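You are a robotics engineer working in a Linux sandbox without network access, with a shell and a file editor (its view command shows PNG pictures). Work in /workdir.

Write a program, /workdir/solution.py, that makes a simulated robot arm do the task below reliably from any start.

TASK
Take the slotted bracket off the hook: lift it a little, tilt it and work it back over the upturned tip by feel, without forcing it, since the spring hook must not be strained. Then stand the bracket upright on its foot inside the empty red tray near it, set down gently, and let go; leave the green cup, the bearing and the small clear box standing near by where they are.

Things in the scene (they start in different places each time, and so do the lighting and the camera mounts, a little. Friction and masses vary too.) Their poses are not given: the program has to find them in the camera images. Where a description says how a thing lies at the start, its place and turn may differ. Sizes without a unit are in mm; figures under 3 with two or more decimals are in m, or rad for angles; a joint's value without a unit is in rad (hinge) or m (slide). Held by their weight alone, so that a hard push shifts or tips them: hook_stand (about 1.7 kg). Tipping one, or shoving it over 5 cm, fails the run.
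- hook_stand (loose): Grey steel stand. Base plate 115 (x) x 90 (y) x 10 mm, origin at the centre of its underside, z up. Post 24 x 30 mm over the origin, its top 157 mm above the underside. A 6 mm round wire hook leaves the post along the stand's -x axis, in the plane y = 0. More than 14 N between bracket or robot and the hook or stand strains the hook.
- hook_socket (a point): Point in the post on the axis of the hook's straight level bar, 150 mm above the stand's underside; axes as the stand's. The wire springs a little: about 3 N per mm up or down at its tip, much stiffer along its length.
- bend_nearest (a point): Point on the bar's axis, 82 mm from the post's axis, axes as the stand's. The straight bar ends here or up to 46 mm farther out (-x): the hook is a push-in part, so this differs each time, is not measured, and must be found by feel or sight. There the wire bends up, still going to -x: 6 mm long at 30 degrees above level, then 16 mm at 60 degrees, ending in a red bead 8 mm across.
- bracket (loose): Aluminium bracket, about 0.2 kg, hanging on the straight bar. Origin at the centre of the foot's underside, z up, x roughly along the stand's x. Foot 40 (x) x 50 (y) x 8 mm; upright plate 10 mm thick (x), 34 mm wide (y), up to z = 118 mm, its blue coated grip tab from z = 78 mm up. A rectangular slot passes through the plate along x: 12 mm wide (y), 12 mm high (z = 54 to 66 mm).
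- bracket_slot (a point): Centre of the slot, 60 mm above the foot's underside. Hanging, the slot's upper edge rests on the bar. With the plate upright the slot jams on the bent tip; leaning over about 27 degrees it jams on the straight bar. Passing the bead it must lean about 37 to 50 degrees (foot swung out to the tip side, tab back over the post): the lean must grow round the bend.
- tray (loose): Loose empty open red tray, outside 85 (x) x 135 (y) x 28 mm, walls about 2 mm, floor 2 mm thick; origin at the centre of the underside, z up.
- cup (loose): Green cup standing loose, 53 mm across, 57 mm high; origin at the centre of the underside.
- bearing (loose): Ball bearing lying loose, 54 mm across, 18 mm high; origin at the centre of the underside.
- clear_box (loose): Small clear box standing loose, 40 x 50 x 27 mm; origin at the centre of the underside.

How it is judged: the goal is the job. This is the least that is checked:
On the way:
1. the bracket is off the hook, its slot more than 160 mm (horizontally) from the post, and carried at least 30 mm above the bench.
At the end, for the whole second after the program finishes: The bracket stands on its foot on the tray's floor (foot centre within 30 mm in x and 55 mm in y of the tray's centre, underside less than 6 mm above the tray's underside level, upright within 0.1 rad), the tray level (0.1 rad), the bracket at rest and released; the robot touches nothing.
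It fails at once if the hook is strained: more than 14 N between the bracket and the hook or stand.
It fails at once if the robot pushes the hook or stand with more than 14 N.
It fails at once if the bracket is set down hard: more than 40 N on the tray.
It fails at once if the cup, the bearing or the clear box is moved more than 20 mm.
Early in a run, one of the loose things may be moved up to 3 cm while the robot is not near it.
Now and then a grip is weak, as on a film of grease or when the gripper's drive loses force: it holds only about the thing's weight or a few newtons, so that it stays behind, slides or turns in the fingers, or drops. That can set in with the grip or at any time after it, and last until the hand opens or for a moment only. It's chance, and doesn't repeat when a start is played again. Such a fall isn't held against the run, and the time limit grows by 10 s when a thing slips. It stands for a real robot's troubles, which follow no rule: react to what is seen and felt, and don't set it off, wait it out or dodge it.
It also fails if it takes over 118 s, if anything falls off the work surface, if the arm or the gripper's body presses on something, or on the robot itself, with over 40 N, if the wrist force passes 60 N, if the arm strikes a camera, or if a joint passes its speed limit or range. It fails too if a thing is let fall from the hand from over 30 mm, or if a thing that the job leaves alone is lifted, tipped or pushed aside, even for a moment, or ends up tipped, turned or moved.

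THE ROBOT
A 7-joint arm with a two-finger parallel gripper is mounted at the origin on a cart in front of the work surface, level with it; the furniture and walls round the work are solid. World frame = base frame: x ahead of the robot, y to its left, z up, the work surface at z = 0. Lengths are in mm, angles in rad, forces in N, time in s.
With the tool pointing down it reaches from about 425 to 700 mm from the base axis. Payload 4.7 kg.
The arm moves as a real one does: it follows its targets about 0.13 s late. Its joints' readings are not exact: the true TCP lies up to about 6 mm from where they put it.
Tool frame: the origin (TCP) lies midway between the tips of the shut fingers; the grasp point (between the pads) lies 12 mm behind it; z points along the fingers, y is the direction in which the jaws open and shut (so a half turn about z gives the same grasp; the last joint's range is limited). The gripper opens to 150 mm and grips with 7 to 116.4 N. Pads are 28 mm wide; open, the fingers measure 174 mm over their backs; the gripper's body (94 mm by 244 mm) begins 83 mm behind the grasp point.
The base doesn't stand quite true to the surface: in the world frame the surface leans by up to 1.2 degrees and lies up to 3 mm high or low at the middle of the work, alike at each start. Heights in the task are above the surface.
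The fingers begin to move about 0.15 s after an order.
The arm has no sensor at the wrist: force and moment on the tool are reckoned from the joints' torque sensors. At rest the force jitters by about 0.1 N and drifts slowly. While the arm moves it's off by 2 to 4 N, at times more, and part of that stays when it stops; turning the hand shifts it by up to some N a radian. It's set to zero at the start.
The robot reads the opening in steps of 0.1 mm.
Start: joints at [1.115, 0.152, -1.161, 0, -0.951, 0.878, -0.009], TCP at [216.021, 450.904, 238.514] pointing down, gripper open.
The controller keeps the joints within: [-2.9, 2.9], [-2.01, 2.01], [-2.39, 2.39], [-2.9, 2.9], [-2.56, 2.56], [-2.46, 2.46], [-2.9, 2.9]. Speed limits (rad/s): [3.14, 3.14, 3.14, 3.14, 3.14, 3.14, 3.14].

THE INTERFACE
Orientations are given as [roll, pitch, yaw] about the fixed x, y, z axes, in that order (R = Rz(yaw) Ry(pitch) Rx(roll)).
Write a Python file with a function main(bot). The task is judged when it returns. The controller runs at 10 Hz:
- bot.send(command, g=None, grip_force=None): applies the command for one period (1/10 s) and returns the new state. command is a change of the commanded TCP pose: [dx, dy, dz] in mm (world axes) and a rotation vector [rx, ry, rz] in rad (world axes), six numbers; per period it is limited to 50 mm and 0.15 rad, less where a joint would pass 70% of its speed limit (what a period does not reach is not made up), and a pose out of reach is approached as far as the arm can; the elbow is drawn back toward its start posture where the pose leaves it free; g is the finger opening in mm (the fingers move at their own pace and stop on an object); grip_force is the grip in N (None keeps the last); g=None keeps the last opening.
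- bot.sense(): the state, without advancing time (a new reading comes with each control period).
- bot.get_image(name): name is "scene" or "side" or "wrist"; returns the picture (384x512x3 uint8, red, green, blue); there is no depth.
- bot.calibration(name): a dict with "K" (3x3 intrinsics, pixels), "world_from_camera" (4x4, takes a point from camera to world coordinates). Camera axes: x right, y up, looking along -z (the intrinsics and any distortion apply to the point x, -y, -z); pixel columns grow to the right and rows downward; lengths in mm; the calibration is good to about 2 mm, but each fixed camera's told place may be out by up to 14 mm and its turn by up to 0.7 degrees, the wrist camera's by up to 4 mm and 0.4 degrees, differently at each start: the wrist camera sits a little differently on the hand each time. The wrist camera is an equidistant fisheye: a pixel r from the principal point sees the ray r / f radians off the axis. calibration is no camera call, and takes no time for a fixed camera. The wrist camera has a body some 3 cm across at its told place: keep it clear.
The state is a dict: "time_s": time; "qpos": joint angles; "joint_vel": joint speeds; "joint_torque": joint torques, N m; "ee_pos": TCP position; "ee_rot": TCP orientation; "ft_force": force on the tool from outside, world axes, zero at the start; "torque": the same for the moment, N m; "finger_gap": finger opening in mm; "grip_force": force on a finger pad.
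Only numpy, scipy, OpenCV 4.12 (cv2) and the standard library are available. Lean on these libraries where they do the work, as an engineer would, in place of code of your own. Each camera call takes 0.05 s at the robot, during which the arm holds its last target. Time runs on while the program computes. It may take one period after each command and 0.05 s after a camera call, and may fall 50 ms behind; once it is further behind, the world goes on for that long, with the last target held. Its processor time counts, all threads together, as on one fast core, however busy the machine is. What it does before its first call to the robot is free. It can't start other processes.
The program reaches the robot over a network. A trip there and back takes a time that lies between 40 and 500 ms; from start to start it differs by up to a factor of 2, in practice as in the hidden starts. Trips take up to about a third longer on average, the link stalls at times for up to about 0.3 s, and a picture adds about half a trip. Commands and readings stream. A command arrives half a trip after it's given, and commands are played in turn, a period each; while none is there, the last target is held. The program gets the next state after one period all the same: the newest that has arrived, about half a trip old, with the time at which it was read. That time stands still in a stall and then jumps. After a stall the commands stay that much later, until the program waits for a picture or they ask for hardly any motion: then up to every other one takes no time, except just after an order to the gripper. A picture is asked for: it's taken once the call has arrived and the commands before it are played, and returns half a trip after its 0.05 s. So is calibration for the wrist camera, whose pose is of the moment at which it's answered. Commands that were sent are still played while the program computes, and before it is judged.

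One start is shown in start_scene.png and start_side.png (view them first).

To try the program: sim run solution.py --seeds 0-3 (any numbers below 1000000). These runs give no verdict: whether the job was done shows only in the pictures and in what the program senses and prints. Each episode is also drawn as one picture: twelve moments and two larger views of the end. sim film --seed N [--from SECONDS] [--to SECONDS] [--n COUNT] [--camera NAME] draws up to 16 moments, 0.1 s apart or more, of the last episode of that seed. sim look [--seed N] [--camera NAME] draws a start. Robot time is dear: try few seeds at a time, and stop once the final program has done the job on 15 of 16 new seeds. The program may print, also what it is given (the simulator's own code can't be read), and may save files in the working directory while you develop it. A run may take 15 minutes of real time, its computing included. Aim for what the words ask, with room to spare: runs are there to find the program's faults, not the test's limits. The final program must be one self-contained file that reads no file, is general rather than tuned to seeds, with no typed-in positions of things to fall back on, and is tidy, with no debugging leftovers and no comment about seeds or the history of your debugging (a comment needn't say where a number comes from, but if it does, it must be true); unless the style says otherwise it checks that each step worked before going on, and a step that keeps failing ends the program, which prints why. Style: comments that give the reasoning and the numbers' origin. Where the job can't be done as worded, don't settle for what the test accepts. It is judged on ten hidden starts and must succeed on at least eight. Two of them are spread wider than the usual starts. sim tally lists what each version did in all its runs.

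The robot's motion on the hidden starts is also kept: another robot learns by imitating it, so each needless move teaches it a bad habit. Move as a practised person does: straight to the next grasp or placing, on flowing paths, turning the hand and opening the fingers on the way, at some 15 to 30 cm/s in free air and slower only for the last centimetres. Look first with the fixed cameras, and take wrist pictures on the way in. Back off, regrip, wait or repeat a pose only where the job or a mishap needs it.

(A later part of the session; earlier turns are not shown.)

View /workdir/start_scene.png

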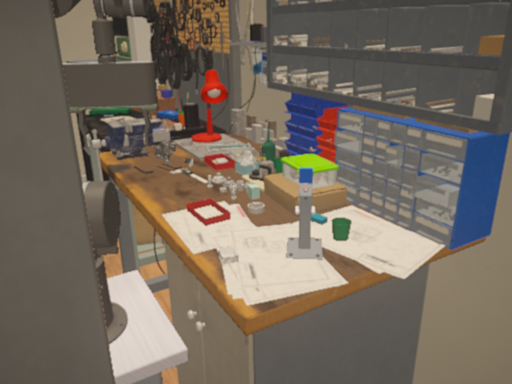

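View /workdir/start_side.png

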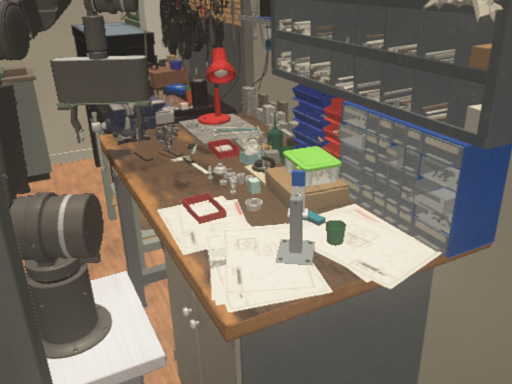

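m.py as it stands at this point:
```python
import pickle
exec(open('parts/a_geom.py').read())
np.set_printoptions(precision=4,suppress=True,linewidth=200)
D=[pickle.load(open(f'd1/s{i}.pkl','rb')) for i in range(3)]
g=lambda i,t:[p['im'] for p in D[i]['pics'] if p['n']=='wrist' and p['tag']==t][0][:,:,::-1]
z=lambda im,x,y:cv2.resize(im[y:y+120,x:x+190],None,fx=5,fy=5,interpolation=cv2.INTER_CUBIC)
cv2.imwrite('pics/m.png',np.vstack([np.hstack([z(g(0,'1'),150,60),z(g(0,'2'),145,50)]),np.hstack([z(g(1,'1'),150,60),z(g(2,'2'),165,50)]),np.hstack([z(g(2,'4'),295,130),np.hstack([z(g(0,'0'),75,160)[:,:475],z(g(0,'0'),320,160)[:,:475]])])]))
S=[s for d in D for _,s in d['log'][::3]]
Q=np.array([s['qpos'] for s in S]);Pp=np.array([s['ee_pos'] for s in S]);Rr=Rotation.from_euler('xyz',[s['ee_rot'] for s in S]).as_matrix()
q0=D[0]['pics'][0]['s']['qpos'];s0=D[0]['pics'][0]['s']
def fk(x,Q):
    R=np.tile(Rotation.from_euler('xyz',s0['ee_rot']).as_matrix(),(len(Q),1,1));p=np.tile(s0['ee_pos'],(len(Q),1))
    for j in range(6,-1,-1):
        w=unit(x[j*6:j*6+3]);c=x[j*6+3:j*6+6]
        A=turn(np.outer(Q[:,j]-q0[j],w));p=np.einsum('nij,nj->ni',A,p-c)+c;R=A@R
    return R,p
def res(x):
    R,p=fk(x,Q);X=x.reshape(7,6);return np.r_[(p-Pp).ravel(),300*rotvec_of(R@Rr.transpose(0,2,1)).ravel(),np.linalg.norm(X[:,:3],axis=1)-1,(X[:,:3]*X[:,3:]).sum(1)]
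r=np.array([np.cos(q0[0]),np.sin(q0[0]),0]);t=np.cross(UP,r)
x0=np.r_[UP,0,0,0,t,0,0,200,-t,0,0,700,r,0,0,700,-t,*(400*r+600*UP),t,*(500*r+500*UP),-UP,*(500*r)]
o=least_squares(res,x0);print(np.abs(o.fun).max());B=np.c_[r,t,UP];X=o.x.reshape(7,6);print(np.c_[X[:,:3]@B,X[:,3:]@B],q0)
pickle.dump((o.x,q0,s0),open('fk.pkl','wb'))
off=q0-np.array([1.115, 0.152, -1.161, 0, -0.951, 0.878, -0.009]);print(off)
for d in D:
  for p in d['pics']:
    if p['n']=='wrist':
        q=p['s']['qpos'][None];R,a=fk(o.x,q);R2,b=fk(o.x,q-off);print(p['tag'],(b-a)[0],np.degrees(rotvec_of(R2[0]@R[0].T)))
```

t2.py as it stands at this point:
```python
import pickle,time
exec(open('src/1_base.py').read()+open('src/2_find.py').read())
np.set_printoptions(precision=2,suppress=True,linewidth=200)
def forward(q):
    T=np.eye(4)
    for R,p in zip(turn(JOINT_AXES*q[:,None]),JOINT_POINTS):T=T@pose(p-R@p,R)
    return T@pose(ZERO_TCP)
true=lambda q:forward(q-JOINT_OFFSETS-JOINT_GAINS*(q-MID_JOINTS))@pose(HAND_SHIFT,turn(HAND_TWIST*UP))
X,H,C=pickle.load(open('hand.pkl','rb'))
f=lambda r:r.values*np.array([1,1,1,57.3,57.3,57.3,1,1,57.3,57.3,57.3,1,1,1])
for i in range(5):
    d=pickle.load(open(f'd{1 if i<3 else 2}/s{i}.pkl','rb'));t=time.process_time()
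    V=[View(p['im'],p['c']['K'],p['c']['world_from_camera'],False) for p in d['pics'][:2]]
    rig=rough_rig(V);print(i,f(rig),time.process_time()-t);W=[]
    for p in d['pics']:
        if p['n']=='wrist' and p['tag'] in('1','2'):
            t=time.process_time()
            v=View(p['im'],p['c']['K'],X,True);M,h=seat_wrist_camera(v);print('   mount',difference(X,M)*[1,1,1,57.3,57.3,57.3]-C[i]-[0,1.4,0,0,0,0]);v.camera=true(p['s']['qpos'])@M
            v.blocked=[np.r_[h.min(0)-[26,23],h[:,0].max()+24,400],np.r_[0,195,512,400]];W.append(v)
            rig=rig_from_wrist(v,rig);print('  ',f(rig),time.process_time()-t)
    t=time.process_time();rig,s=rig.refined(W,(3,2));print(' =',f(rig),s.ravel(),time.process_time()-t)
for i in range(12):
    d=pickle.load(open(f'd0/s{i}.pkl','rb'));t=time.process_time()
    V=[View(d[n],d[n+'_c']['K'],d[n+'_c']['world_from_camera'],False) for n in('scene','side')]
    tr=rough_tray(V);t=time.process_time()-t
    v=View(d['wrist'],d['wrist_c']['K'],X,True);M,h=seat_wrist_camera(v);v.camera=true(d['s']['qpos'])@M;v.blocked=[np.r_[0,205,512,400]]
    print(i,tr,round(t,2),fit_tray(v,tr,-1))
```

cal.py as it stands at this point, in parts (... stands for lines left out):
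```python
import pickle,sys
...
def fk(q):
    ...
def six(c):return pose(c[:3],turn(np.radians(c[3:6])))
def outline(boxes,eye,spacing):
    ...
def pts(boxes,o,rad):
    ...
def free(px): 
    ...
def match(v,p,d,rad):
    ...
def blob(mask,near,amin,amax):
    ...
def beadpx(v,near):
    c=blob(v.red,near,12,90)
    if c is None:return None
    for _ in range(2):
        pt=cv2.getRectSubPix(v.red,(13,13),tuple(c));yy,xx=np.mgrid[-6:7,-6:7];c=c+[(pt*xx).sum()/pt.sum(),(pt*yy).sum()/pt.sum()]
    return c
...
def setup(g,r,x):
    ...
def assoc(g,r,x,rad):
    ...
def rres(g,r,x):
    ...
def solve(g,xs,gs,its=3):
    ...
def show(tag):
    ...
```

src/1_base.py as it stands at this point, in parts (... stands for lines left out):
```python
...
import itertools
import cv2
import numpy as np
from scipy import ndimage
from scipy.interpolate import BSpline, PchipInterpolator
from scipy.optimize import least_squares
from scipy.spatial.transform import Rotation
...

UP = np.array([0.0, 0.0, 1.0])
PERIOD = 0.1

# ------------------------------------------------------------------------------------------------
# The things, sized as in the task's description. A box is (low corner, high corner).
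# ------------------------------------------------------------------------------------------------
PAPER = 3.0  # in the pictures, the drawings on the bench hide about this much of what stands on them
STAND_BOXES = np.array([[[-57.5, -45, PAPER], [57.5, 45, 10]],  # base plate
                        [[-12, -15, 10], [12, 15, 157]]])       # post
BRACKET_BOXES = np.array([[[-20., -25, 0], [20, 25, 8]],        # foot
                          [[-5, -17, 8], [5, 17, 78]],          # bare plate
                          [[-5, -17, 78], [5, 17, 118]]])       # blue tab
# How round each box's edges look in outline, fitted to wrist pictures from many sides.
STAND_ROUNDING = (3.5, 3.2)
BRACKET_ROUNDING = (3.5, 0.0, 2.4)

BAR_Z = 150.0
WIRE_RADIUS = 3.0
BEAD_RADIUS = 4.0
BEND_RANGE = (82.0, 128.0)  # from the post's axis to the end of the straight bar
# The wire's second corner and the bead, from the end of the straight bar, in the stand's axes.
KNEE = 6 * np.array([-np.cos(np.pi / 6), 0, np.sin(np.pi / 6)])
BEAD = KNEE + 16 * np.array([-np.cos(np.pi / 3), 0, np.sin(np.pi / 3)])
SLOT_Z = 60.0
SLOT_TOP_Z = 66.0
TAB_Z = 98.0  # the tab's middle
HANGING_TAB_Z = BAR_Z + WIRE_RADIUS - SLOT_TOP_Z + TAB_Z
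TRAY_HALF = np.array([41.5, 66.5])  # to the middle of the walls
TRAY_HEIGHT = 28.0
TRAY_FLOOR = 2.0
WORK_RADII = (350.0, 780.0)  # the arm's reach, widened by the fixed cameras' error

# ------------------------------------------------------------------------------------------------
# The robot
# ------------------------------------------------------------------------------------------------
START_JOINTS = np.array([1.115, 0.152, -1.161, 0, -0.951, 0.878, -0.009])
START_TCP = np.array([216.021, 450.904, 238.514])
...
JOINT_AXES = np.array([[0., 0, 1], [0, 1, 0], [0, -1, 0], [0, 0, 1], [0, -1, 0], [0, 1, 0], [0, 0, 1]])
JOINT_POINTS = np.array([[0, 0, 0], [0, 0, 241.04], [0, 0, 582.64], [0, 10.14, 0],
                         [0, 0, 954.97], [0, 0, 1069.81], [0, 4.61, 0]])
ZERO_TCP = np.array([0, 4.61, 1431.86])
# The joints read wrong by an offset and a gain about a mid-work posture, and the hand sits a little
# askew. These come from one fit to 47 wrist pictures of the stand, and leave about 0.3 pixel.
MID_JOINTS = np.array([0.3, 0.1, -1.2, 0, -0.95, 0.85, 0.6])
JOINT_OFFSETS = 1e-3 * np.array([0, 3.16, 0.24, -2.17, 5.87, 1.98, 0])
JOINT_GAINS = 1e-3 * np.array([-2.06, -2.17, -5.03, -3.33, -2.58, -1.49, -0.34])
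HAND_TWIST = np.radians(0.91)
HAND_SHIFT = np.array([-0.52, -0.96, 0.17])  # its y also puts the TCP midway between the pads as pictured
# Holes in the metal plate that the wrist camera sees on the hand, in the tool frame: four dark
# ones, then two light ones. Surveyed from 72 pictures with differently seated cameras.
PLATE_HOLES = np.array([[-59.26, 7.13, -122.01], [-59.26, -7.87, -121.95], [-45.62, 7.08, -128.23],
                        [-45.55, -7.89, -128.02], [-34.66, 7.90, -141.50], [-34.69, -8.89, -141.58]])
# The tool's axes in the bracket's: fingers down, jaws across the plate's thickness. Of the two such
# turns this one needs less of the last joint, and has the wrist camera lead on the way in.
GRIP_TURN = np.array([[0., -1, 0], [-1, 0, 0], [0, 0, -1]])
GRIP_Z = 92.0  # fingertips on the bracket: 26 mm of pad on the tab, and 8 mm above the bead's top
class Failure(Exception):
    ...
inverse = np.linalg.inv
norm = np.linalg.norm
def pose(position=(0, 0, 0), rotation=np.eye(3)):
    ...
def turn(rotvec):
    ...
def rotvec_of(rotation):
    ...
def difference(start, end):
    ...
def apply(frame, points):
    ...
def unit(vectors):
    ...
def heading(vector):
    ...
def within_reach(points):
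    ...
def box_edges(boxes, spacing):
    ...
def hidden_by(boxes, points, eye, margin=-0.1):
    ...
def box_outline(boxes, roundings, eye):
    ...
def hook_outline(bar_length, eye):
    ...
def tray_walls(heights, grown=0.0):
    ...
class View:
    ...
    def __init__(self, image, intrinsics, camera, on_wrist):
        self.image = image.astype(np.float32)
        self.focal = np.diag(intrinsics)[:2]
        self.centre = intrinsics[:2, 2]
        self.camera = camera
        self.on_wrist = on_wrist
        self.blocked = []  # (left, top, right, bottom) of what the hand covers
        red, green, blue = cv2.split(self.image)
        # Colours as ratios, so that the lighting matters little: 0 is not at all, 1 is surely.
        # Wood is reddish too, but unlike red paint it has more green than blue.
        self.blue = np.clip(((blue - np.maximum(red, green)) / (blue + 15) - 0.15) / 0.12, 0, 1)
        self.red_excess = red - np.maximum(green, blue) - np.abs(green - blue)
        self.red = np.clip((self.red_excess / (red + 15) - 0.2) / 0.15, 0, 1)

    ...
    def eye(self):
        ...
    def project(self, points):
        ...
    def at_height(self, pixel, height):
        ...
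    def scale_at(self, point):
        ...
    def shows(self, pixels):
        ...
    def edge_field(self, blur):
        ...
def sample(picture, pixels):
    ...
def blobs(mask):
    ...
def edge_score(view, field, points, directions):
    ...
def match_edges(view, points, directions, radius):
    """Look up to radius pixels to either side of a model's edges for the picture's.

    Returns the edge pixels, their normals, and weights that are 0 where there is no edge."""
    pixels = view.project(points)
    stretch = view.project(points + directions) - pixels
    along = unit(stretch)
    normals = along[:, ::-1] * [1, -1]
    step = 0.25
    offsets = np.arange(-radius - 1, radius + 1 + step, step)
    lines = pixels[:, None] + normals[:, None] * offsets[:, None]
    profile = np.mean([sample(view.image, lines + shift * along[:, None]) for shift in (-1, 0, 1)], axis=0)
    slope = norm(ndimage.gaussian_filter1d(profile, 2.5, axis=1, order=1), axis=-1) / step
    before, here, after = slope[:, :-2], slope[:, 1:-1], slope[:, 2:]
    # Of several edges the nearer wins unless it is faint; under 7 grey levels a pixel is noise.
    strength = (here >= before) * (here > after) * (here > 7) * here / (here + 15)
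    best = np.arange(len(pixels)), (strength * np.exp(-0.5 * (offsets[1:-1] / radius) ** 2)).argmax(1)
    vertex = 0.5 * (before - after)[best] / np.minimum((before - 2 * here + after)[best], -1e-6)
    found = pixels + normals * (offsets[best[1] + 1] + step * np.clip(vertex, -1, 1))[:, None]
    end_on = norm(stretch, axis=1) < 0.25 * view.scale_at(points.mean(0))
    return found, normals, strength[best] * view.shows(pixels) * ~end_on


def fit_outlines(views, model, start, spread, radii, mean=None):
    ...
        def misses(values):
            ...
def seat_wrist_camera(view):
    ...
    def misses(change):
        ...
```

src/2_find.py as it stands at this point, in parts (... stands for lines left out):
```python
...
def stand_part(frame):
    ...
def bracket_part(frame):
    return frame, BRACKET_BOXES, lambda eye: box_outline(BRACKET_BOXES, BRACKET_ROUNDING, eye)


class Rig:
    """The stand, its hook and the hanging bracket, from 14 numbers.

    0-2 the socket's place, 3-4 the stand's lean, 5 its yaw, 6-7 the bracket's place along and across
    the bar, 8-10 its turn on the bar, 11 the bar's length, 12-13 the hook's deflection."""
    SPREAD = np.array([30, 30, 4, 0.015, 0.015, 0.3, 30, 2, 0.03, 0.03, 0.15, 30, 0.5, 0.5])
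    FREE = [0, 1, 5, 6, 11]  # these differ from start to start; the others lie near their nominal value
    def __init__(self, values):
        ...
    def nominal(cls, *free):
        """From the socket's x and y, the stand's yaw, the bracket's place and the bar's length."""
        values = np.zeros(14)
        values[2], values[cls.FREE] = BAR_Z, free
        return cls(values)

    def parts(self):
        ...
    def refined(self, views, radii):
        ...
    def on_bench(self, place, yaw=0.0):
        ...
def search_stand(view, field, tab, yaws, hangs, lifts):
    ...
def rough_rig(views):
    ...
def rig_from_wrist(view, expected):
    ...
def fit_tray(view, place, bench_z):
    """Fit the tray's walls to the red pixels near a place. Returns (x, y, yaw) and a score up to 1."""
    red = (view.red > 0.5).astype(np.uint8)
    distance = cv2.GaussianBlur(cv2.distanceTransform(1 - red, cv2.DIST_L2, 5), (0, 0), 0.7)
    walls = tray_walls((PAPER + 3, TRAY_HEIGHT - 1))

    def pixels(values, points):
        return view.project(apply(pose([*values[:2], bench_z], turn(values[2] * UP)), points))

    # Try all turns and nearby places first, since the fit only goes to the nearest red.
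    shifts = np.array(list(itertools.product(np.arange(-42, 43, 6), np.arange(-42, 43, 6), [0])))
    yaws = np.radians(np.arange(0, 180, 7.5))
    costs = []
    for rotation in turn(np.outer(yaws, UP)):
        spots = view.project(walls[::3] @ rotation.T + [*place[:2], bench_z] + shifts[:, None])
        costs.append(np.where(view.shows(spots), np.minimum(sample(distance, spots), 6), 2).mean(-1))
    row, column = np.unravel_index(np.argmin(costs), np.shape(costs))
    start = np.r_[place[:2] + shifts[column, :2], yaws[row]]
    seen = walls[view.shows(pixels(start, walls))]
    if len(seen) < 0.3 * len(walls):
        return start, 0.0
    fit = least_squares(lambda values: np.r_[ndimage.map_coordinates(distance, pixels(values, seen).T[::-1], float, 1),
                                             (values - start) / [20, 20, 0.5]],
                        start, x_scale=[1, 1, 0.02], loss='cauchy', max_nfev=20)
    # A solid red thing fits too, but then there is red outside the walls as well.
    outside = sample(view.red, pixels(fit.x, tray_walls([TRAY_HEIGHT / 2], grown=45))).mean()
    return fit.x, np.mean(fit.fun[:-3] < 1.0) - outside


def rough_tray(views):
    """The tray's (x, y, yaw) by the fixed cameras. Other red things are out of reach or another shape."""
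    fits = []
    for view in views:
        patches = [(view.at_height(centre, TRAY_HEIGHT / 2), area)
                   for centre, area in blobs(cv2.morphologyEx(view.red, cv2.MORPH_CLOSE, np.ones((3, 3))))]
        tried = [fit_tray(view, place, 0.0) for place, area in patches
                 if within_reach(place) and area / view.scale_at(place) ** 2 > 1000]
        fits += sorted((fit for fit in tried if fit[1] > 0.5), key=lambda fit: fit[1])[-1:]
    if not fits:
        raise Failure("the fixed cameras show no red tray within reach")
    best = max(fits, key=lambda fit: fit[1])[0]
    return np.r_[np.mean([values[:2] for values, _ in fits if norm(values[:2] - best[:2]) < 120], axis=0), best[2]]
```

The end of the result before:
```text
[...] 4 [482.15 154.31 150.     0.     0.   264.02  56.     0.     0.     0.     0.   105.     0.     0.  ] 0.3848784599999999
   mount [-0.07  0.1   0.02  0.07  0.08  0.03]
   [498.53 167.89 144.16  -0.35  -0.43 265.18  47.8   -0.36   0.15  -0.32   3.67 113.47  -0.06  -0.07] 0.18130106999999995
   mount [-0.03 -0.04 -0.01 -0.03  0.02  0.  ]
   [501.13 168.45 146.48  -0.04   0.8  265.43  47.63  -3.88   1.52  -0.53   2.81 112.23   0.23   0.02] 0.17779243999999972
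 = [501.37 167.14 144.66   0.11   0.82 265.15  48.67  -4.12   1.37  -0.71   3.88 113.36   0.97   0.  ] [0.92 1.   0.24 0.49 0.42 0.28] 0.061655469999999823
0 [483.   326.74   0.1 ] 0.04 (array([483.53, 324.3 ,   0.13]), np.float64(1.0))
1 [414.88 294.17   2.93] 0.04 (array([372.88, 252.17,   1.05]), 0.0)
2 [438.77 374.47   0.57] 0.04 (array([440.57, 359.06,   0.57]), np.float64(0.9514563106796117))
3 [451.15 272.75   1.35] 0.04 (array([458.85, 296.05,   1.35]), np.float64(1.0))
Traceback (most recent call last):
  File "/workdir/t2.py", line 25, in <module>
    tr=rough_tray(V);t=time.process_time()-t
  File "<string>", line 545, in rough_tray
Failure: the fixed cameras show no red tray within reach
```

```bash
cd /workdir; cat > dev.py <<'E'
def overlay(v,parts,c,z=4,size=(760,420)):
    im=cv2.resize(v.image[:,:,::-1].astype(np.uint8),None,fx=z,fy=z,interpolation=cv2.INTER_CUBIC)
    for F,_,o in parts:
        if o is None:continue
        for p in v.project(apply(F,o(apply(inverse(F),v.eye))[0])):cv2.circle(im,tuple(np.round(p*z+(z-1)/2).astype(int).tolist()),1,(0,255,0),-1)
    return cv2.getRectSubPix(im,size,tuple(z*v.project(c)))
def tile(t,n,name='pics/m.png'):
    t=t+[t[0]*0]*(-len(t)%n);cv2.imwrite(name,np.vstack([np.hstack(t[i:i+n]) for i in range(0,len(t),n)]))
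E
python3 - <<'E'
s=open('t2.py').read()
s=s.replace("for i in range(5):","exec(open('dev.py').read());TT=[]\nfor i in range(5):").replace("for i in range(12):","    TT+=[overlay(v,rig.parts(),apply(rig.stand,[-45,0,130])) for v in W]\ntile(TT[:4]+TT[8:],2)\nfor i in range(12):")
open('t2.py','w').write(s)
s=open('cal3.py').read()
s=s.replace("for _ in range(2):\n    for r,x in zip(runs,xs):assoc(g,r,x,2)","xs[4][0]+=12;xs[4][6]+=12;xs[4][11]+=12\nfor rr in (4,3,2,2):\n    for r,x in zip(runs,xs):assoc(g,r,x,rr)");s=s[:s.index("# zero-pose")]
open('cal3.py','w').write(s)
import pickle,numpy as np
for i in (4,6,7,8,10,11,0):
    d=pickle.load(open(f'd0/s{i}.pkl','rb'))
    for n in('scene','side'):
        p=d[n][185:240,150:260].reshape(-1,3).astype(float);r,g,b=p.T;e=(r-np.maximum(g,b)-abs(g-b))/(r+15);k=np.argsort(-e)[:200];print(i,n,np.median(p[k],0),np.median(e[k]).round(2),'wood',d[n][180,170],np.percentile(e,80).round(2))
E
OMP_NUM_THREADS=1 python3 t2.py >/dev/null 2>&1; OMP_NUM_THREADS=1 python3 cal3.py
```

View /workdir/pics/m.png

```text
4 scene [123.  50.  44.] 0.49 wood [105  86  70] 0.03
4 side [111.  52.  48.] 0.43 wood [104  86  72] 0.02
6 scene [128.  41.  37.] 0.59 wood [117  92  71] 0.02
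6 side [98. 25. 26.] 0.63 wood [96 77 64] 0.02
7 scene [126.  43.  38.] 0.55 wood [99 96 92] 0.04
7 side [104.  27.  27.] 0.64 wood [104  84  70] 0.04
8 scene [127.   46.5  37. ] 0.49 wood [116  95  66] -0.05
8 side [118.  59.  51.] 0.38 wood [113  96  71] -0.03
10 scene [178.  59.  49.] 0.56 wood [126  93  67] 0.03
10 side [151.  60.  54.] 0.51 wood [113  85  64] 0.04
11 scene [159.  23.  26.] 0.75 wood [114  84  59] 0.05
11 side [156.  71.  66.] 0.47 wood [111  87  69] 0.05
0 scene [137.  60.  54.] 0.47 wood [131 101  72] 0.03
0 side [112.  32.  32.] 0.62 wood [119  93  70] 0.05
final cost 6292.89268182808
  off [-0.    3.8   0.17 -2.2   7.19  2.45 -0.  ] +- [0.01 0.89 0.86 0.09 2.77 2.71 0.01]
  mount [-0.53  0.42  0.21  0.03 -0.05  0.89] +- [0.13 0.12 0.3  0.04 0.04 0.02]
  K [0. 0. 0.] +- [0. 0. 0.]
  rad [ 4.24  3.24  4.95 -0.18  2.5 ] +- [0.19 0.09 0.19 0.11 0.11]
  coat [-0.    0.   -0.    2.49] +- [0.01 0.01 0.01 0.4 ]
  compl [-0. -0.  0.] +- [0. 0. 0.]
  gain [-2.88 -2.59 -5.06 -3.05 -2.63 -1.26 -0.23] +- [0.56 0.78 0.58 0.51 0.64 0.59 0.18]
  play [-0. -0.  0. -0.  0.  0. -0.] +- [0. 0. 0. 0. 0. 0. 0.]
   [482.89 -43.61  -0.31] [-0.58  0.58] [ 47.54  -0.05  -0.11   0.07   0.78 120.05   0.13  -0.38   0.09  -0.01  -0.01]
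   [538.88 180.09  -1.82] [-0.71  0.53] [54.53  0.08 -0.06 -0.26  0.6  96.74  0.3   0.19  0.03  0.07 -0.01]
   [536.34 132.02  -1.21] [-0.75  0.62] [ 49.96  -0.02  -0.31   0.09  -1.58 110.19  -0.12  -0.44   0.05   0.04  -0.04]
   [521.03  12.47  -0.92] [-0.83  0.55] [54.35  0.12  0.23 -0.01  1.71 86.71 -0.21  0.03 -0.07  0.01  0.05]
   [499.84 167.99  -2.75] [-0.8   0.37] [ 47.23   0.21   0.16  -0.2    3.04 112.67   0.14  -0.59  -0.1   -0.11   0.01]
```

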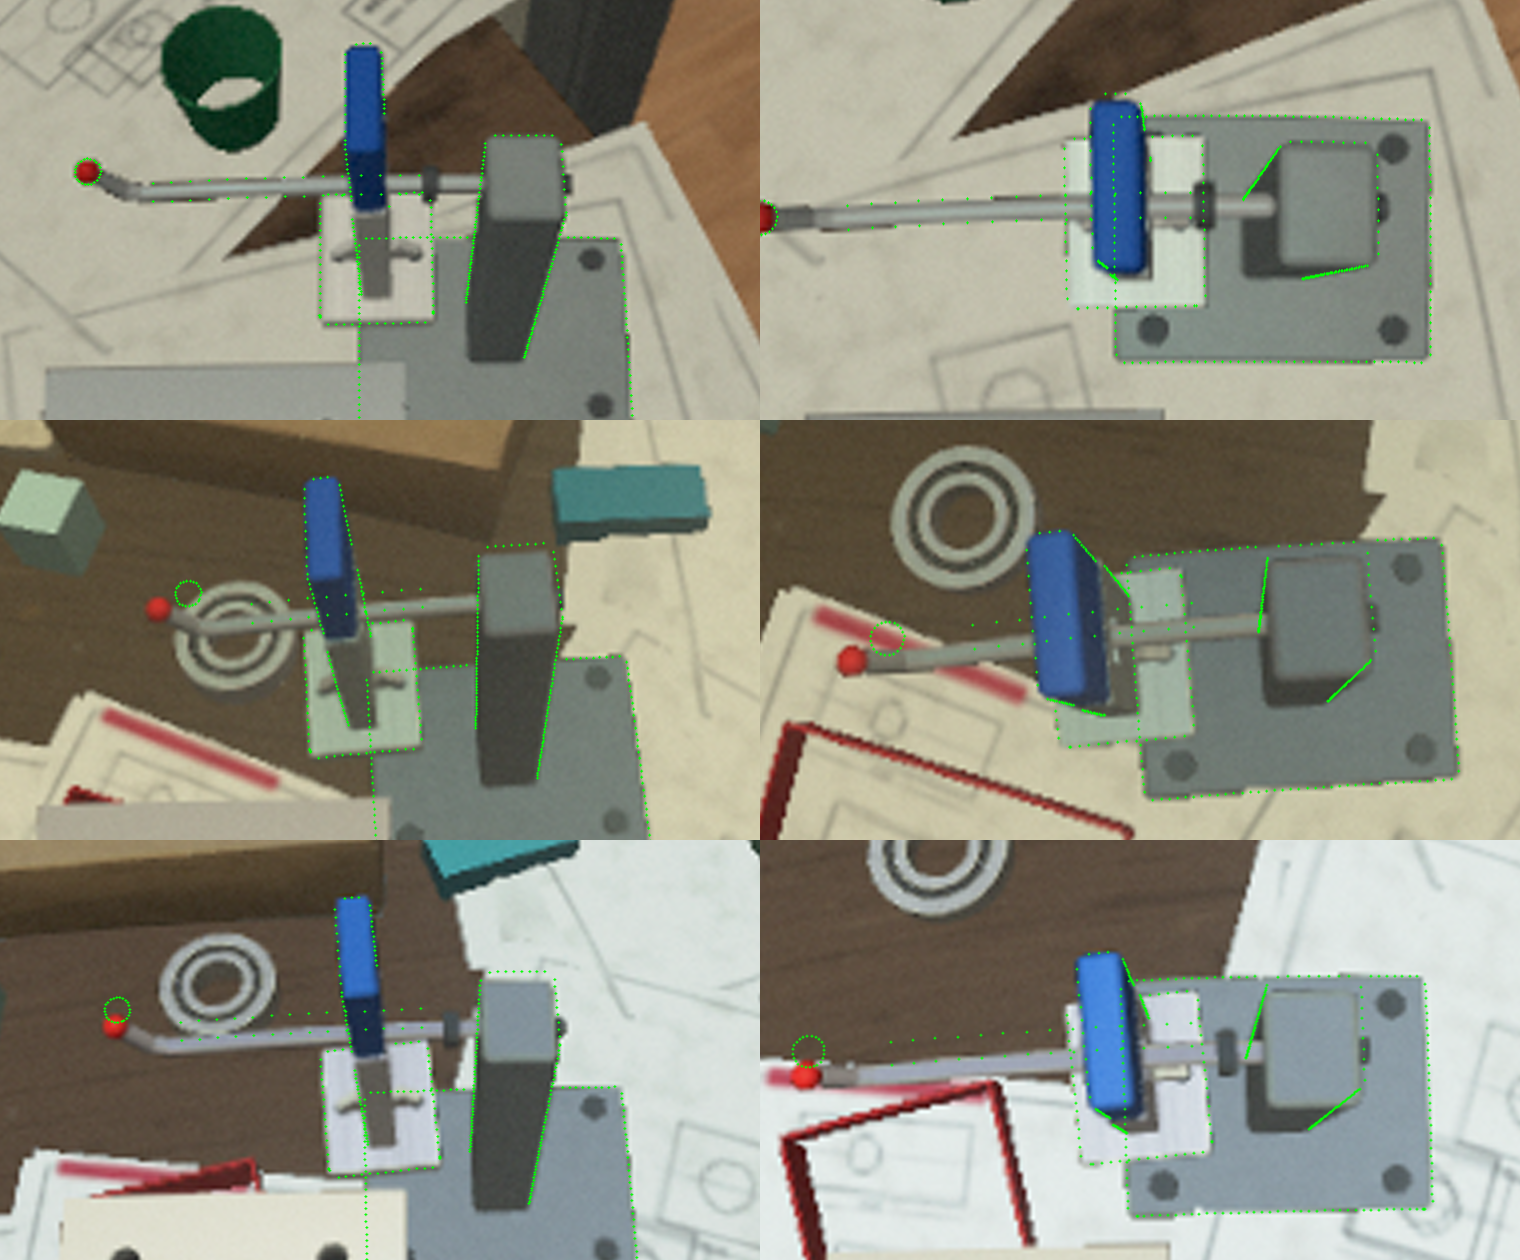

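```bash
cd /workdir; python3 - <<'E'
def rep(f,*prs):
    s=open(f).read()
    for a,b in prs:
        assert a in s,a
        s=s.replace(a,b)
    open(f,'w').write(s)
import inspect
open('rep.py','w').write('''def rep(f,*prs):
    s=open(f).read()
    for a,b in prs:
        assert a in s,a
        s=s.replace(a,b)
    open(f,'w').write(s)
''')
rep('src/1_base.py',("3.16, 0.24, -2.17, 5.87, 1.98","3.80, 0.17, -2.20, 7.19, 2.45"),("-2.06, -2.17, -5.03, -3.33, -2.58, -1.49, -0.34","-2.88, -2.59, -5.06, -3.05, -2.63, -1.26, -0.23"),
("HAND_TWIST = np.radians(0.91)","HAND_TURN = np.radians([0.03, -0.05, 0.89])"),("[-0.52, -0.96, 0.17]","[-0.51, -0.98, 0.21]"),("(3.5, 3.2)","(4.0, 3.2)"),("(3.5, 0.0, 2.4)","(4.0, 0.0, 2.5)"),("PAPER = 3.0","PAPER = 2.5"),
("""    end_on = norm(stretch, axis=1) < 0.25 * view.scale_at(points.mean(0))
    return found, normals, strength[best] * view.shows(pixels) * ~end_on""","""    # The points of an edge seen end-on crowd into a few pixels, and so count for less.
    return found, normals, strength[best] * norm(stretch, axis=1) / view.scale_at(points.mean(0))"""),
("WORK_RADII =","BENCH_LEAN = np.array([-0.0095, -0.0125])  # about x and y; alike at each start, measured with the joints' errors\nWORK_RADII ="))
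rep('src/2_find.py',("4, 0.015, 0.015, 0.3, 30, 2, 0.03, 0.03","4, 0.003, 0.003, 0.3, 30, 1, 0.02, 0.02"),("values[2], values[cls.FREE] = BAR_Z, free","values[2], values[3:5], values[cls.FREE] = BAR_Z, BENCH_LEAN, free"))
rep('t2.py',("HAND_TWIST*UP","HAND_TURN"),("print('  ',f(rig),time","print('  ',f(rig),rig.refined([v],(2,))[1],time"),("    tr=rough_tray(V);","""    for view in V:
        for c,a in blobs(cv2.morphologyEx(view.red, cv2.MORPH_CLOSE, np.ones((3, 3)))):
            p=view.at_height(c,14)
            if within_reach(p) and a>30:print('     ',p,a/view.scale_at(p)**2,fit_tray(view,p,0))
    continue
    tr=rough_tray(V);"""))
E
OMP_NUM_THREADS=1 python3 t2.py | grep -v mount
```

```text
0 [485.16 -36.79 150.    -0.54  -0.72 236.02  48.     0.     0.     0.     0.   105.     0.     0.  ] 0.4806494600000001
   [481.28 -42.24 148.38  -0.5   -0.8  235.84  48.     1.14   0.63  -0.08   0.12 120.53   0.11   0.03] [[0.97 0.98 0.96]] 0.23885504999999996
   [481.92 -42.01 149.54  -0.32  -0.58 235.82  47.6   -0.23   0.31  -0.06   0.59 119.71  -0.18  -0.06] [[0.97 0.77 0.96]] 0.22851847000000003
 = [481.63 -42.26 148.36  -0.38  -0.66 235.85  47.91   0.18   0.15  -0.12   0.36 120.5    0.04  -0.2 ] [0.98 0.98 1.   0.97 0.84 0.98] 0.06542535999999988
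1 [531.55 161.66 150.    -0.54  -0.72 284.02  56.     0.     0.     0.     0.   105.     0.     0.  ] 0.45232757999999995
   [538.38 181.11 145.33  -0.26  -0.59 283.73  55.7    0.38   0.32  -0.49   0.37  98.59  -0.07  -0.06] [[0.91 0.91 0.72]] 0.2269116499999999
   [538.19 182.51 150.64  -0.55  -0.19 284.02  53.92  -1.66   0.71   0.04   0.14  95.03  -0.25  -0.03] [[0.83 0.97 0.74]] 0.21718911000000007
 = [537.11 181.79 148.14  -0.39  -0.6  283.87  54.53  -0.06   0.41  -0.25   0.18  96.68   0.07   0.28] [0.92 0.9  0.75 0.9  0.96 0.89] 0.07565767999999995
2 [535.46 146.94 150.    -0.54  -0.72 252.02  60.     0.     0.     0.     0.   105.     0.     0.  ] 0.45854260899999977
   [535.2  132.31 147.16  -0.56  -0.68 253.06  50.23   2.59  -1.42  -0.21  -1.39 110.63  -0.    -0.04] [[0.98 0.92 0.96]] 0.23449069999999983
   [534.86 131.79 148.41  -0.49  -0.62 253.12  50.92  -0.44   0.24  -0.28  -1.53 111.    -0.23  -0.06] [[0.98 0.97 1.  ]] 0.22093490000000005
 = [534.86 132.43 148.01  -0.63  -0.66 253.25  50.26   0.02   0.17  -0.17  -1.64 110.38  -0.04  -0.01] [0.98 0.95 0.93 0.99 0.97 0.98] 0.06891320999999984
3 [500.21  -8.06 150.    -0.54  -0.72 236.02  64.     0.     0.     0.     0.   105.     0.     0.  ] 0.4358903899999995
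   [518.23  14.77 148.96  -0.48  -0.66 235.75  54.08   0.29  -0.33  -0.21   1.51  86.15   0.35   0.14] [[0.94 0.96 0.97]] 0.23330816999999993
   [519.49  14.25 148.24  -0.59  -0.45 235.47  53.83  -0.26   0.4    0.24   1.33  86.16  -0.34  -0.07] [[0.92 0.98 0.97]] 0.2112047300000004
 = [519.2   13.83 146.92  -0.48  -0.51 235.6   54.49   0.01   0.22  -0.05   1.37  86.92  -0.05   0.11] [0.94 0.96 0.95 0.9  0.98 0.92] 0.05868392999999994
4 [482.15 154.31 150.    -0.54  -0.72 264.02  56.     0.     0.     0.     0.   105.     0.     0.  ] 0.46277756000000014
   [497.78 167.86 144.91  -0.49  -0.66 264.98  47.58  -0.27   0.06  -0.15   3.61 113.35  -0.07  -0.08] [[0.97 1.   0.98]] 0.24167435000000026
   [498.9  169.31 150.2   -0.31  -0.07 266.13  46.39  -1.67   0.95  -0.17   1.44 111.11  -0.55  -0.09] [[0.85 0.89 0.95]] 0.23176291999999954
 = [497.55 168.24 146.08  -0.31  -0.55 265.51  47.52  -0.4    0.17  -0.41   2.93 112.82  -0.26   0.11] [0.97 1.   0.89 0.86 0.89 0.96] 0.0724326400000006
      [502.29 343.96  14.  ] 5050.81001993387 (array([496.9 , 344.96,   0.08]), np.float64(0.8076923076923077))
      [475.12 311.03  14.  ] 5285.211580538916 (array([469.6 , 309.93,   0.09]), np.float64(0.9038461538461539))
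      [419.66 309.28  14.  ] 3553.1719129581384 (array([417.8 , 308.83,   2.91]), np.float64(0.6538461538461539))
      [412.35 280.44  14.  ] 3608.0936672507273 (array([412.49, 280.49,   2.93]), np.float64(0.7115384615384616))
      [434.19 378.26  14.  ] 5424.827200104464 (array([432.64, 373.46,   0.54]), np.float64(0.7980717646098758))
      [447.14 382.62  14.  ] 5848.410920799424 (array([445.59, 377.03,   0.56]), np.float64(0.9105998400706224))
      [451.12 279.88  14.  ] 4721.6909567311395 (array([445.87, 279.26,   1.33]), np.float64(0.5096153846153846))
      [461.93 268.2   14.  ] 5368.655503659742 (array([456.8 , 267.18,   1.34]), np.float64(0.6923076923076923))
      [411.7  312.72  14.  ] 4179.41631832825 (array([413.48, 315.81,   1.67]), np.float64(0.5192307692307693))
      [414.92 299.16  14.  ] 4527.007675860597 (array([414.54, 298.3 ,   1.67]), np.float64(0.4519230769230769))
      [458.82 276.81  14.  ] 5053.594261407499 (array([455.2 , 274.2 ,   1.95]), np.float64(0.6730769230769231))
      [467.17 302.38  14.  ] 5563.886214054531 (array([462.6 , 300.23,   1.95]), np.float64(0.7884615384615384))
      [417.91 363.06  14.  ] 3368.4166115395874 (array([420.88, 360.82,   2.65]), np.float64(0.6724008415028668))
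      [427.03 350.54  14.  ] 4094.603284399444 (array([429.7 , 349.17,   2.63]), np.float64(0.8417147813866345))
      [377.63 292.96  14.  ] 4432.101175384781 (array([376.34, 294.71,   0.28]), np.float64(0.5288461538461539))
      [370.02 301.72  14.  ] 4715.051864789601 (array([368.41, 303.13,   0.33]), np.float64(0.6442307692307693))
      [361.92 276.93  14.  ] 2782.9810720198816 (array([362.33, 281.45,   2.89]), np.float64(0.4807692307692308))
      [367.14 344.91  14.  ] 1360.9187253792588 (array([355.42, 280.31,   2.92]), np.float64(0.38461538461538464))
      [344.32 220.47  14.  ] 1274.3293137411472 (array([355.19, 279.75,   2.92]), np.float64(0.3942307692307692))
      [474.98 363.53  14.  ] 3840.891410392098 (array([475.15, 360.4 ,   2.52]), np.float64(0.7870417628079079))
      [460.58 340.96  14.  ] 4008.1170627046154 (array([457.97, 334.21,   2.52]), np.float64(0.7596153846153846))
      [387.26 457.43  14.  ] 6417.448920271213 (array([387.33, 449.66,   0.77]), np.float64(0.8748407857347047))
      [368.64 452.55  14.  ] 6612.410811369187 (array([368.47, 445.49,   0.76]), np.float64(0.9230769230769231))
      [477.09 249.91  14.  ] 3969.2999110979554 (array([476.01, 247.63,   2.54]), np.float64(0.8942307692307693))
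      [507.   291.44  14.  ] 4572.938614629889 (array([504.59, 288.16,   2.54]), np.float64(0.9326923076923077))
```

```bash
cd /workdir; python3 - <<'E'
from rep import rep
rep('src/1_base.py',("(red + 15) - 0.2) / 0.15","(red + 15) - 0.14) / 0.12"))
rep('src/2_find.py',("(PAPER + 3, TRAY_HEIGHT - 1)","(8, TRAY_HEIGHT - 1)"),("fit.fun[:-3] < 1.0","fit.fun[:-3] < 1.5"),("fit[1] > 0.5","fit[1] > 0.4"))
E
cat > src/3_arm.py <<'E'
# ------------------------------------------------------------------------------------------------
# The arm
# ------------------------------------------------------------------------------------------------
def forward(joints):
    """The TCP's pose as the controller reckons it."""
    frame = np.eye(4)
    for rotation, point in zip(turn(JOINT_AXES * joints[:, None]), JOINT_POINTS):
        frame = frame @ pose(point - rotation @ point, rotation)
    return frame @ pose(ZERO_TCP)


def true_hand(joints):
    """Where the TCP really is at these joint readings."""
    corrected = joints - JOINT_OFFSETS - JOINT_GAINS * (joints - MID_JOINTS)
    return forward(corrected) @ pose(HAND_SHIFT, turn(HAND_TURN))


def curve(poses, speed, start_speed=0.0, end_speed=0.0, acceleration=500.0):
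    """One pose per period on a smooth curve from the first pose to the last, steered by those between."""
    first = poses[0]
    controls = np.array([difference(first, each) for each in poses])
    degree = min(2, len(poses) - 1)
    spline = BSpline(np.r_[[0] * degree, np.linspace(0, 1, len(poses) - degree + 1), [1] * degree], controls, degree)
    places = np.linspace(0, 1, 300)
    # A radian counts as 220 mm, which keeps a turn under the 0.15 rad that a period allows.
    lengths = norm(np.diff(spline(places), axis=0) * [1, 1, 1, 220, 220, 220], axis=1) + 1e-9
    gone = np.r_[0, np.cumsum(lengths)]
    speeds = np.sqrt(np.minimum(speed ** 2, np.minimum(start_speed ** 2 + 2 * acceleration * gone,
                                                       end_speed ** 2 + 2 * acceleration * (gone[-1] - gone))))
    times = np.r_[0, np.cumsum(2 * lengths / (speeds[1:] + speeds[:-1]))]
    ticks = np.linspace(0, times[-1], int(np.ceil(times[-1] / PERIOD)) + 1)[1:]
    return [pose(first[:3, 3] + change[:3], turn(change[3:]) @ first[:3, :3])
            for change in spline(np.interp(ticks, times, places))]


class Arm:
    """The robot, commanded in true hand poses."""

    def __init__(self, bot):
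        self.bot = bot
        self.state = bot.sense()
        self.commanded = pose(START_TCP, forward(START_JOINTS)[:3, :3])  # the sum of all commands so far
        self.target = self.commanded @ self.error
        self.fixed_cameras = {name: bot.calibration(name) for name in ('scene', 'side')}
        told = bot.calibration('wrist')
        self.wrist_intrinsics = told['K']
        self.told_seat = inverse(forward(bot.sense()['qpos'])) @ told['world_from_camera']
        self.seat = self.holes = None

    @property
    def hand(self):
        return true_hand(self.state['qpos'])

    @property
    def error(self):
        return inverse(forward(self.state['qpos'])) @ self.hand

    @property
    def force(self):
        return np.asarray(self.state['ft_force'])

    @property
    def gap(self):
        return self.state['finger_gap']

    def step(self, target, opening=None, grip_force=None):
        commanded = target @ inverse(self.error)
        self.state = self.bot.send(difference(self.commanded, commanded), opening, grip_force)
        self.target, self.commanded = target, commanded

    def move(self, *poses, speed=280.0, opening=None, **profile):
        for each in curve([self.target, *poses], speed, **profile):
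            self.step(each, opening)

    def hold(self, periods, **gripper):
        for _ in range(periods):
            self.step(self.target, **gripper)

    def fixed_view(self, name):
        camera = self.fixed_cameras[name]
        image = self.bot.get_image(name)
        self.state = self.bot.sense()
        return View(image, camera['K'], camera['world_from_camera'], False)

    def wrist_view(self, settle=3):
        self.hold(settle)  # the arm lags its target by 0.13 s and should be still for the picture
        view = View(self.bot.get_image('wrist'), self.wrist_intrinsics, self.told_seat, True)
        self.state = self.bot.sense()
        # The controller drops what it cannot reach in a period. At rest the arm wanders only 1 mm,
        # so a larger miss means that this has happened, and the sum of commands starts afresh.
        reached = forward(self.state['qpos'])
        if norm(difference(self.commanded, reached)[:3]) > 2.5 and np.abs(self.state['joint_vel']).max() < 0.015:
            self.commanded = reached
        if self.seat is None:
            self.seat, self.holes = seat_wrist_camera(view)
        view.camera = self.hand @ self.seat
        # The plate reaches some 20 pixels beyond its holes; fingers and body fill the picture below.
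        (left, top), (right, bottom) = self.holes.min(0), self.holes.max(0)
        reach = self.gap / 2 + 45
        tips = view.project(apply(self.hand, [[-17, reach, 0], [-17, -reach, 0]]))
        view.blocked = [(left - 26, top - 23, right + 23, np.inf), (tips[0, 0], tips[:, 1].min(), tips[1, 0], np.inf),
                        (0, bottom + 10, np.inf, np.inf)]
        return view


E
cat > src/4_job.py <<'E'
BEND_PATH = np.array([[-16, 0, 0], [-9, 0, 4], [-4, 0.1, 10], [-0.3, 0.9, 19], [2.1, 2.4, 29], [4.5, 3.9, 39],
                      [7.1, 6.6, 46], [9.4, 11.1, 49], [12.7, 16.0, 49], [16.4, 20.6, 49], [22.3, 27.4, 49]])

def slot_path(rig):
    start = rig.hang - rig.bar_length
    knots = np.vstack([[min(start, -16) - 1, 0, 0], BEND_PATH])
    gone = np.r_[0, np.cumsum(norm(np.diff(knots, axis=0) * [1, 1, 0.4], axis=1))]
    path = PchipInterpolator(gone, knots)
    return path, np.interp(start, knots[:, 0], gone), gone[1], gone[-1]

def main(bot):
    arm = Arm(bot)
    fixed = [arm.fixed_view(n) for n in ('scene', 'side')]
    rig = rough_rig(fixed); tray = rough_tray(fixed)
    at_tab = lambda rig, p, r=np.eye(3): pose(apply(rig.bracket, TAB_Z * UP), rig.stand[:3, :3]) @ pose(p, r @ GRIP_TURN)
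    arm.move(at_tab(rig, [-10, -165, 75], turn([0.38, 0, 0])), opening=36)
    v1 = arm.wrist_view(); rig = rig_from_wrist(v1, rig)
    arm.move(at_tab(rig, [-8, -80, 35]))
    v2 = arm.wrist_view(); rig, sup = rig.refined([v1, v2], (3, 2, 2))
    print(rig.values.round(3), sup.round(2))
    grasp = rig.bracket @ pose(GRIP_Z * UP, GRIP_TURN)
    arm.move(grasp @ pose([0, 0, -40]), grasp, speed=180, acceleration=350)
    for g in (26, 19, 15, 12, 9, 0): arm.step(grasp, g, 40)
    for _ in range(15):
        arm.hold(1)
        if arm.state['grip_force'] > 20: break
    bot.mark('gripped', rig=rig.values)
    slot0 = inverse(rig.bend) @ rig.bracket @ pose(SLOT_Z * UP)
    grip = pose((GRIP_Z - SLOT_Z) * UP, GRIP_TURN)
    path, s, sb, se = slot_path(rig)
    def hand(s):
        o, u, l = path(s)
        return rig.bend @ pose([-o, 0, u], turn([0, np.radians(l), 0])) @ grip
    arm.move(hand(s), speed=20, acceleration=100)
    bot.mark('lifted'); v = 0
    while s < se:
        v = min(v + 8, 30, 11 + max(0, sb - s) * 1.5)
        s = min(se, s + v * PERIOD); arm.step(hand(s))
    bot.mark('off')
    out = max(45 - BEAD[0], 175 - rig.bar_length)
    away = rig.bend @ pose([-out, 0, 50], turn([0, .5, 0])) @ grip
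    yaw = heading(rig.stand[:, 0])
    over = rig.on_bench(tray, yaw) @ pose([0, 0, GRIP_Z + 60], GRIP_TURN)
    arm.move(away, over @ pose([0, 0, -80]), over, start_speed=11, speed=220)
    v3 = arm.wrist_view(); arm.fixed_view('side'); arm.fixed_view('scene')
    t2, sc = fit_tray(v3, tray, rig.on_bench(tray)[2, 3]); print(tray, t2, sc)
    down = rig.on_bench(t2, yaw) @ pose([0, 0, GRIP_Z + 2], GRIP_TURN)
    arm.move(down @ pose([0, 0, -45]), down @ pose([0, 0, -5]), speed=120, acceleration=250, end_speed=4)
    bot.mark('touch', z=down[2, 3]); F = []
    for k in range(30):
        arm.step(down @ pose([0, 0, -5 + .35 * k])); F.append(arm.force[2])
        if k > 5 and F[-1] - np.median(F[3:]) > 4: break
    bot.mark('open')
    arm.hold(5, opening=36)
    arm.move(arm.target @ pose([0, 0, -70]))
    arm.wrist_view(); arm.fixed_view('side')
E
cat > wrap.py <<'E'

import pickle,os
np.set_printoptions(precision=2,suppress=True,linewidth=200)
class Rec:
    def __init__(s,b):s.b=b;s.L=[]
    def send(s,c,g=None,grip_force=None):r=s.b.send(c,g,grip_force);s.L.append(('send',c,g,r));return r
    def sense(s):r=s.b.sense();s.L.append(('sense',r));return r
    def get_image(s,n):r=s.b.get_image(n);s.L.append(('img',n,r));return r
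    def calibration(s,n):r=s.b.calibration(n);s.L.append(('cal',n,r));return r
    def mark(s,n,**k):s.L.append(('mark',n,k))
_main=main
def main(bot):
    global REC
    REC=b=Rec(bot)
    try:_main(b)
    finally:
        i=int([e for e in b.L if e[0]=='img'][0][2].sum());os.makedirs('logs',exist_ok=True);pickle.dump(b.L,open(f'logs/id{i}.pkl','wb'));print('LOGID',i)
E
cat > go.sh <<'E'
#!/bin/bash
# usage: go.sh seeds [extra dev file]
cat src/*.py > solution.py; cat solution.py wrap.py $2 > logged.py
sim run logged.py --seeds $1 > out.txt
awk '/^seed [0-9]+:/{s=$2;sub(":","",s)} /LOGID/{system("mv logs/id"$2".pkl logs/s"s".pkl")}' out.txt; grep -v -E "LOGID|printed:" out.txt | sed 's/(forces smoothed.*limit)//'
E
chmod +x go.sh; ./go.sh 0-3
cat > tr.py <<'E'
import pickle,sys
exec(open('solution.py').read());exec(open('dev.py').read())
T=[]
for sd in sys.argv[1:]:
    L=pickle.load(open(f'logs/s{sd}.pkl','rb'));im=np.full((260,1800,3),255,np.uint8)
    R=[Rig(e[2]['rig']).stand[:3,:3] for e in L if e[0]=='mark' and 'rig' in e[2]][0];S=[];M=[]
    for e in L:
        if e[0]=='send':S.append(e[3])
        if e[0]=='mark':M.append((len(S),e[1]))
    k0=M[0][0]-14;S=S[k0:];F=np.array([s['ft_force'] for s in S])@R;F-=F[8];dx=min(9,1790/len(S));x=np.arange(len(S))*dx
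    for n in range(-10,11,2):cv2.line(im,(0,130-n*12),(1800,130-n*12),(200,)*3 if n else (0,0,0),1)
    for j,(k,n) in enumerate(M):cv2.line(im,(int((k-k0)*dx),0),(int((k-k0)*dx),260),(120,)*3);cv2.putText(im,n,(int((k-k0)*dx),12+j%2*12),0,.45,(0,0,0))
    for y,c in zip([*F.T,np.array([s['grip_force'] for s in S])/10-10,np.array([s['finger_gap'] for s in S])/4-10],[(0,0,255),(0,160,0),(255,0,0),(200,0,200),(0,160,200)]):cv2.polylines(im,[np.c_[x,130-y*12].astype(np.int32)],False,c,1,cv2.LINE_AA)
    cv2.putText(im,sd,(5,30),0,.8,(0,0,0));T.append(im)
tile(T,1)
E
python3 tr.py 0 1 2 3
```

View /workdir/pics/m.png

```text
seed 0: ran (27.48 s, 0.83 s of it while the program computed)
  peaks : {'wrist_N': 11.38, 'joint_speed': 0.36}
    [480.73 -40.93 150.84  -0.01  -0.01   4.11  46.89   0.67   0.01   0.    -0.   118.55  -0.14   0.01] [[0.96 0.97 0.94]
     [0.98 0.71 1.  ]]
    [482.07 324.01   0.11] [485.96 309.05   0.13] 1.0
seed 1: ran (25.92 s, 0.81 s of it while the program computed)
  peaks : {'wrist_N': 11.76, 'joint_speed': 0.33}
    [535.8  181.75 148.78  -0.01  -0.01   4.95  54.33   0.51   0.01  -0.01   0.01  96.6    0.18   0.11] [[0.91 0.92 0.78]
     [0.99 0.94 0.95]]
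    [413.98 291.38   2.93] [439.67 300.3    2.97] 0.9821428571428571
seed 2: ran (27.18 s, 0.79 s of it while the program computed)
  peaks : {'wrist_N': 9.66, 'joint_speed': 0.34}
    [534.74 132.52 149.43  -0.01  -0.01   4.42  50.08   2.28  -0.03  -0.    -0.03 109.95  -0.56  -0.12] [[0.98 0.94 0.91]
     [0.96 0.72 1.  ]]
    [437.24 371.5    0.54] [453.02 368.48   0.56] 1.0
seed 3: ran (25.12 s, 0.79 s of it while the program computed)
  peaks : {'wrist_N': 9.51, 'joint_speed': 0.38}
    [518.06  15.18 149.7   -0.01  -0.01   4.11  53.28   1.02   0.01   0.     0.02  85.65   0.29  -0.32] [[0.99 0.9  1.  ]
     [0.98 0.83 0.92]]
    [450.45 270.74   1.35] [480.16 284.94   1.35] 0.9024390243902439
seed 0 drawn, picture: /workdir/pics/film_21_0.png
seed 1 drawn, picture: /workdir/pics/film_21_1.png
seed 2 drawn, picture: /workdir/pics/film_21_2.png
seed 3 drawn, picture: /workdir/pics/film_21_3.png
4 run
```

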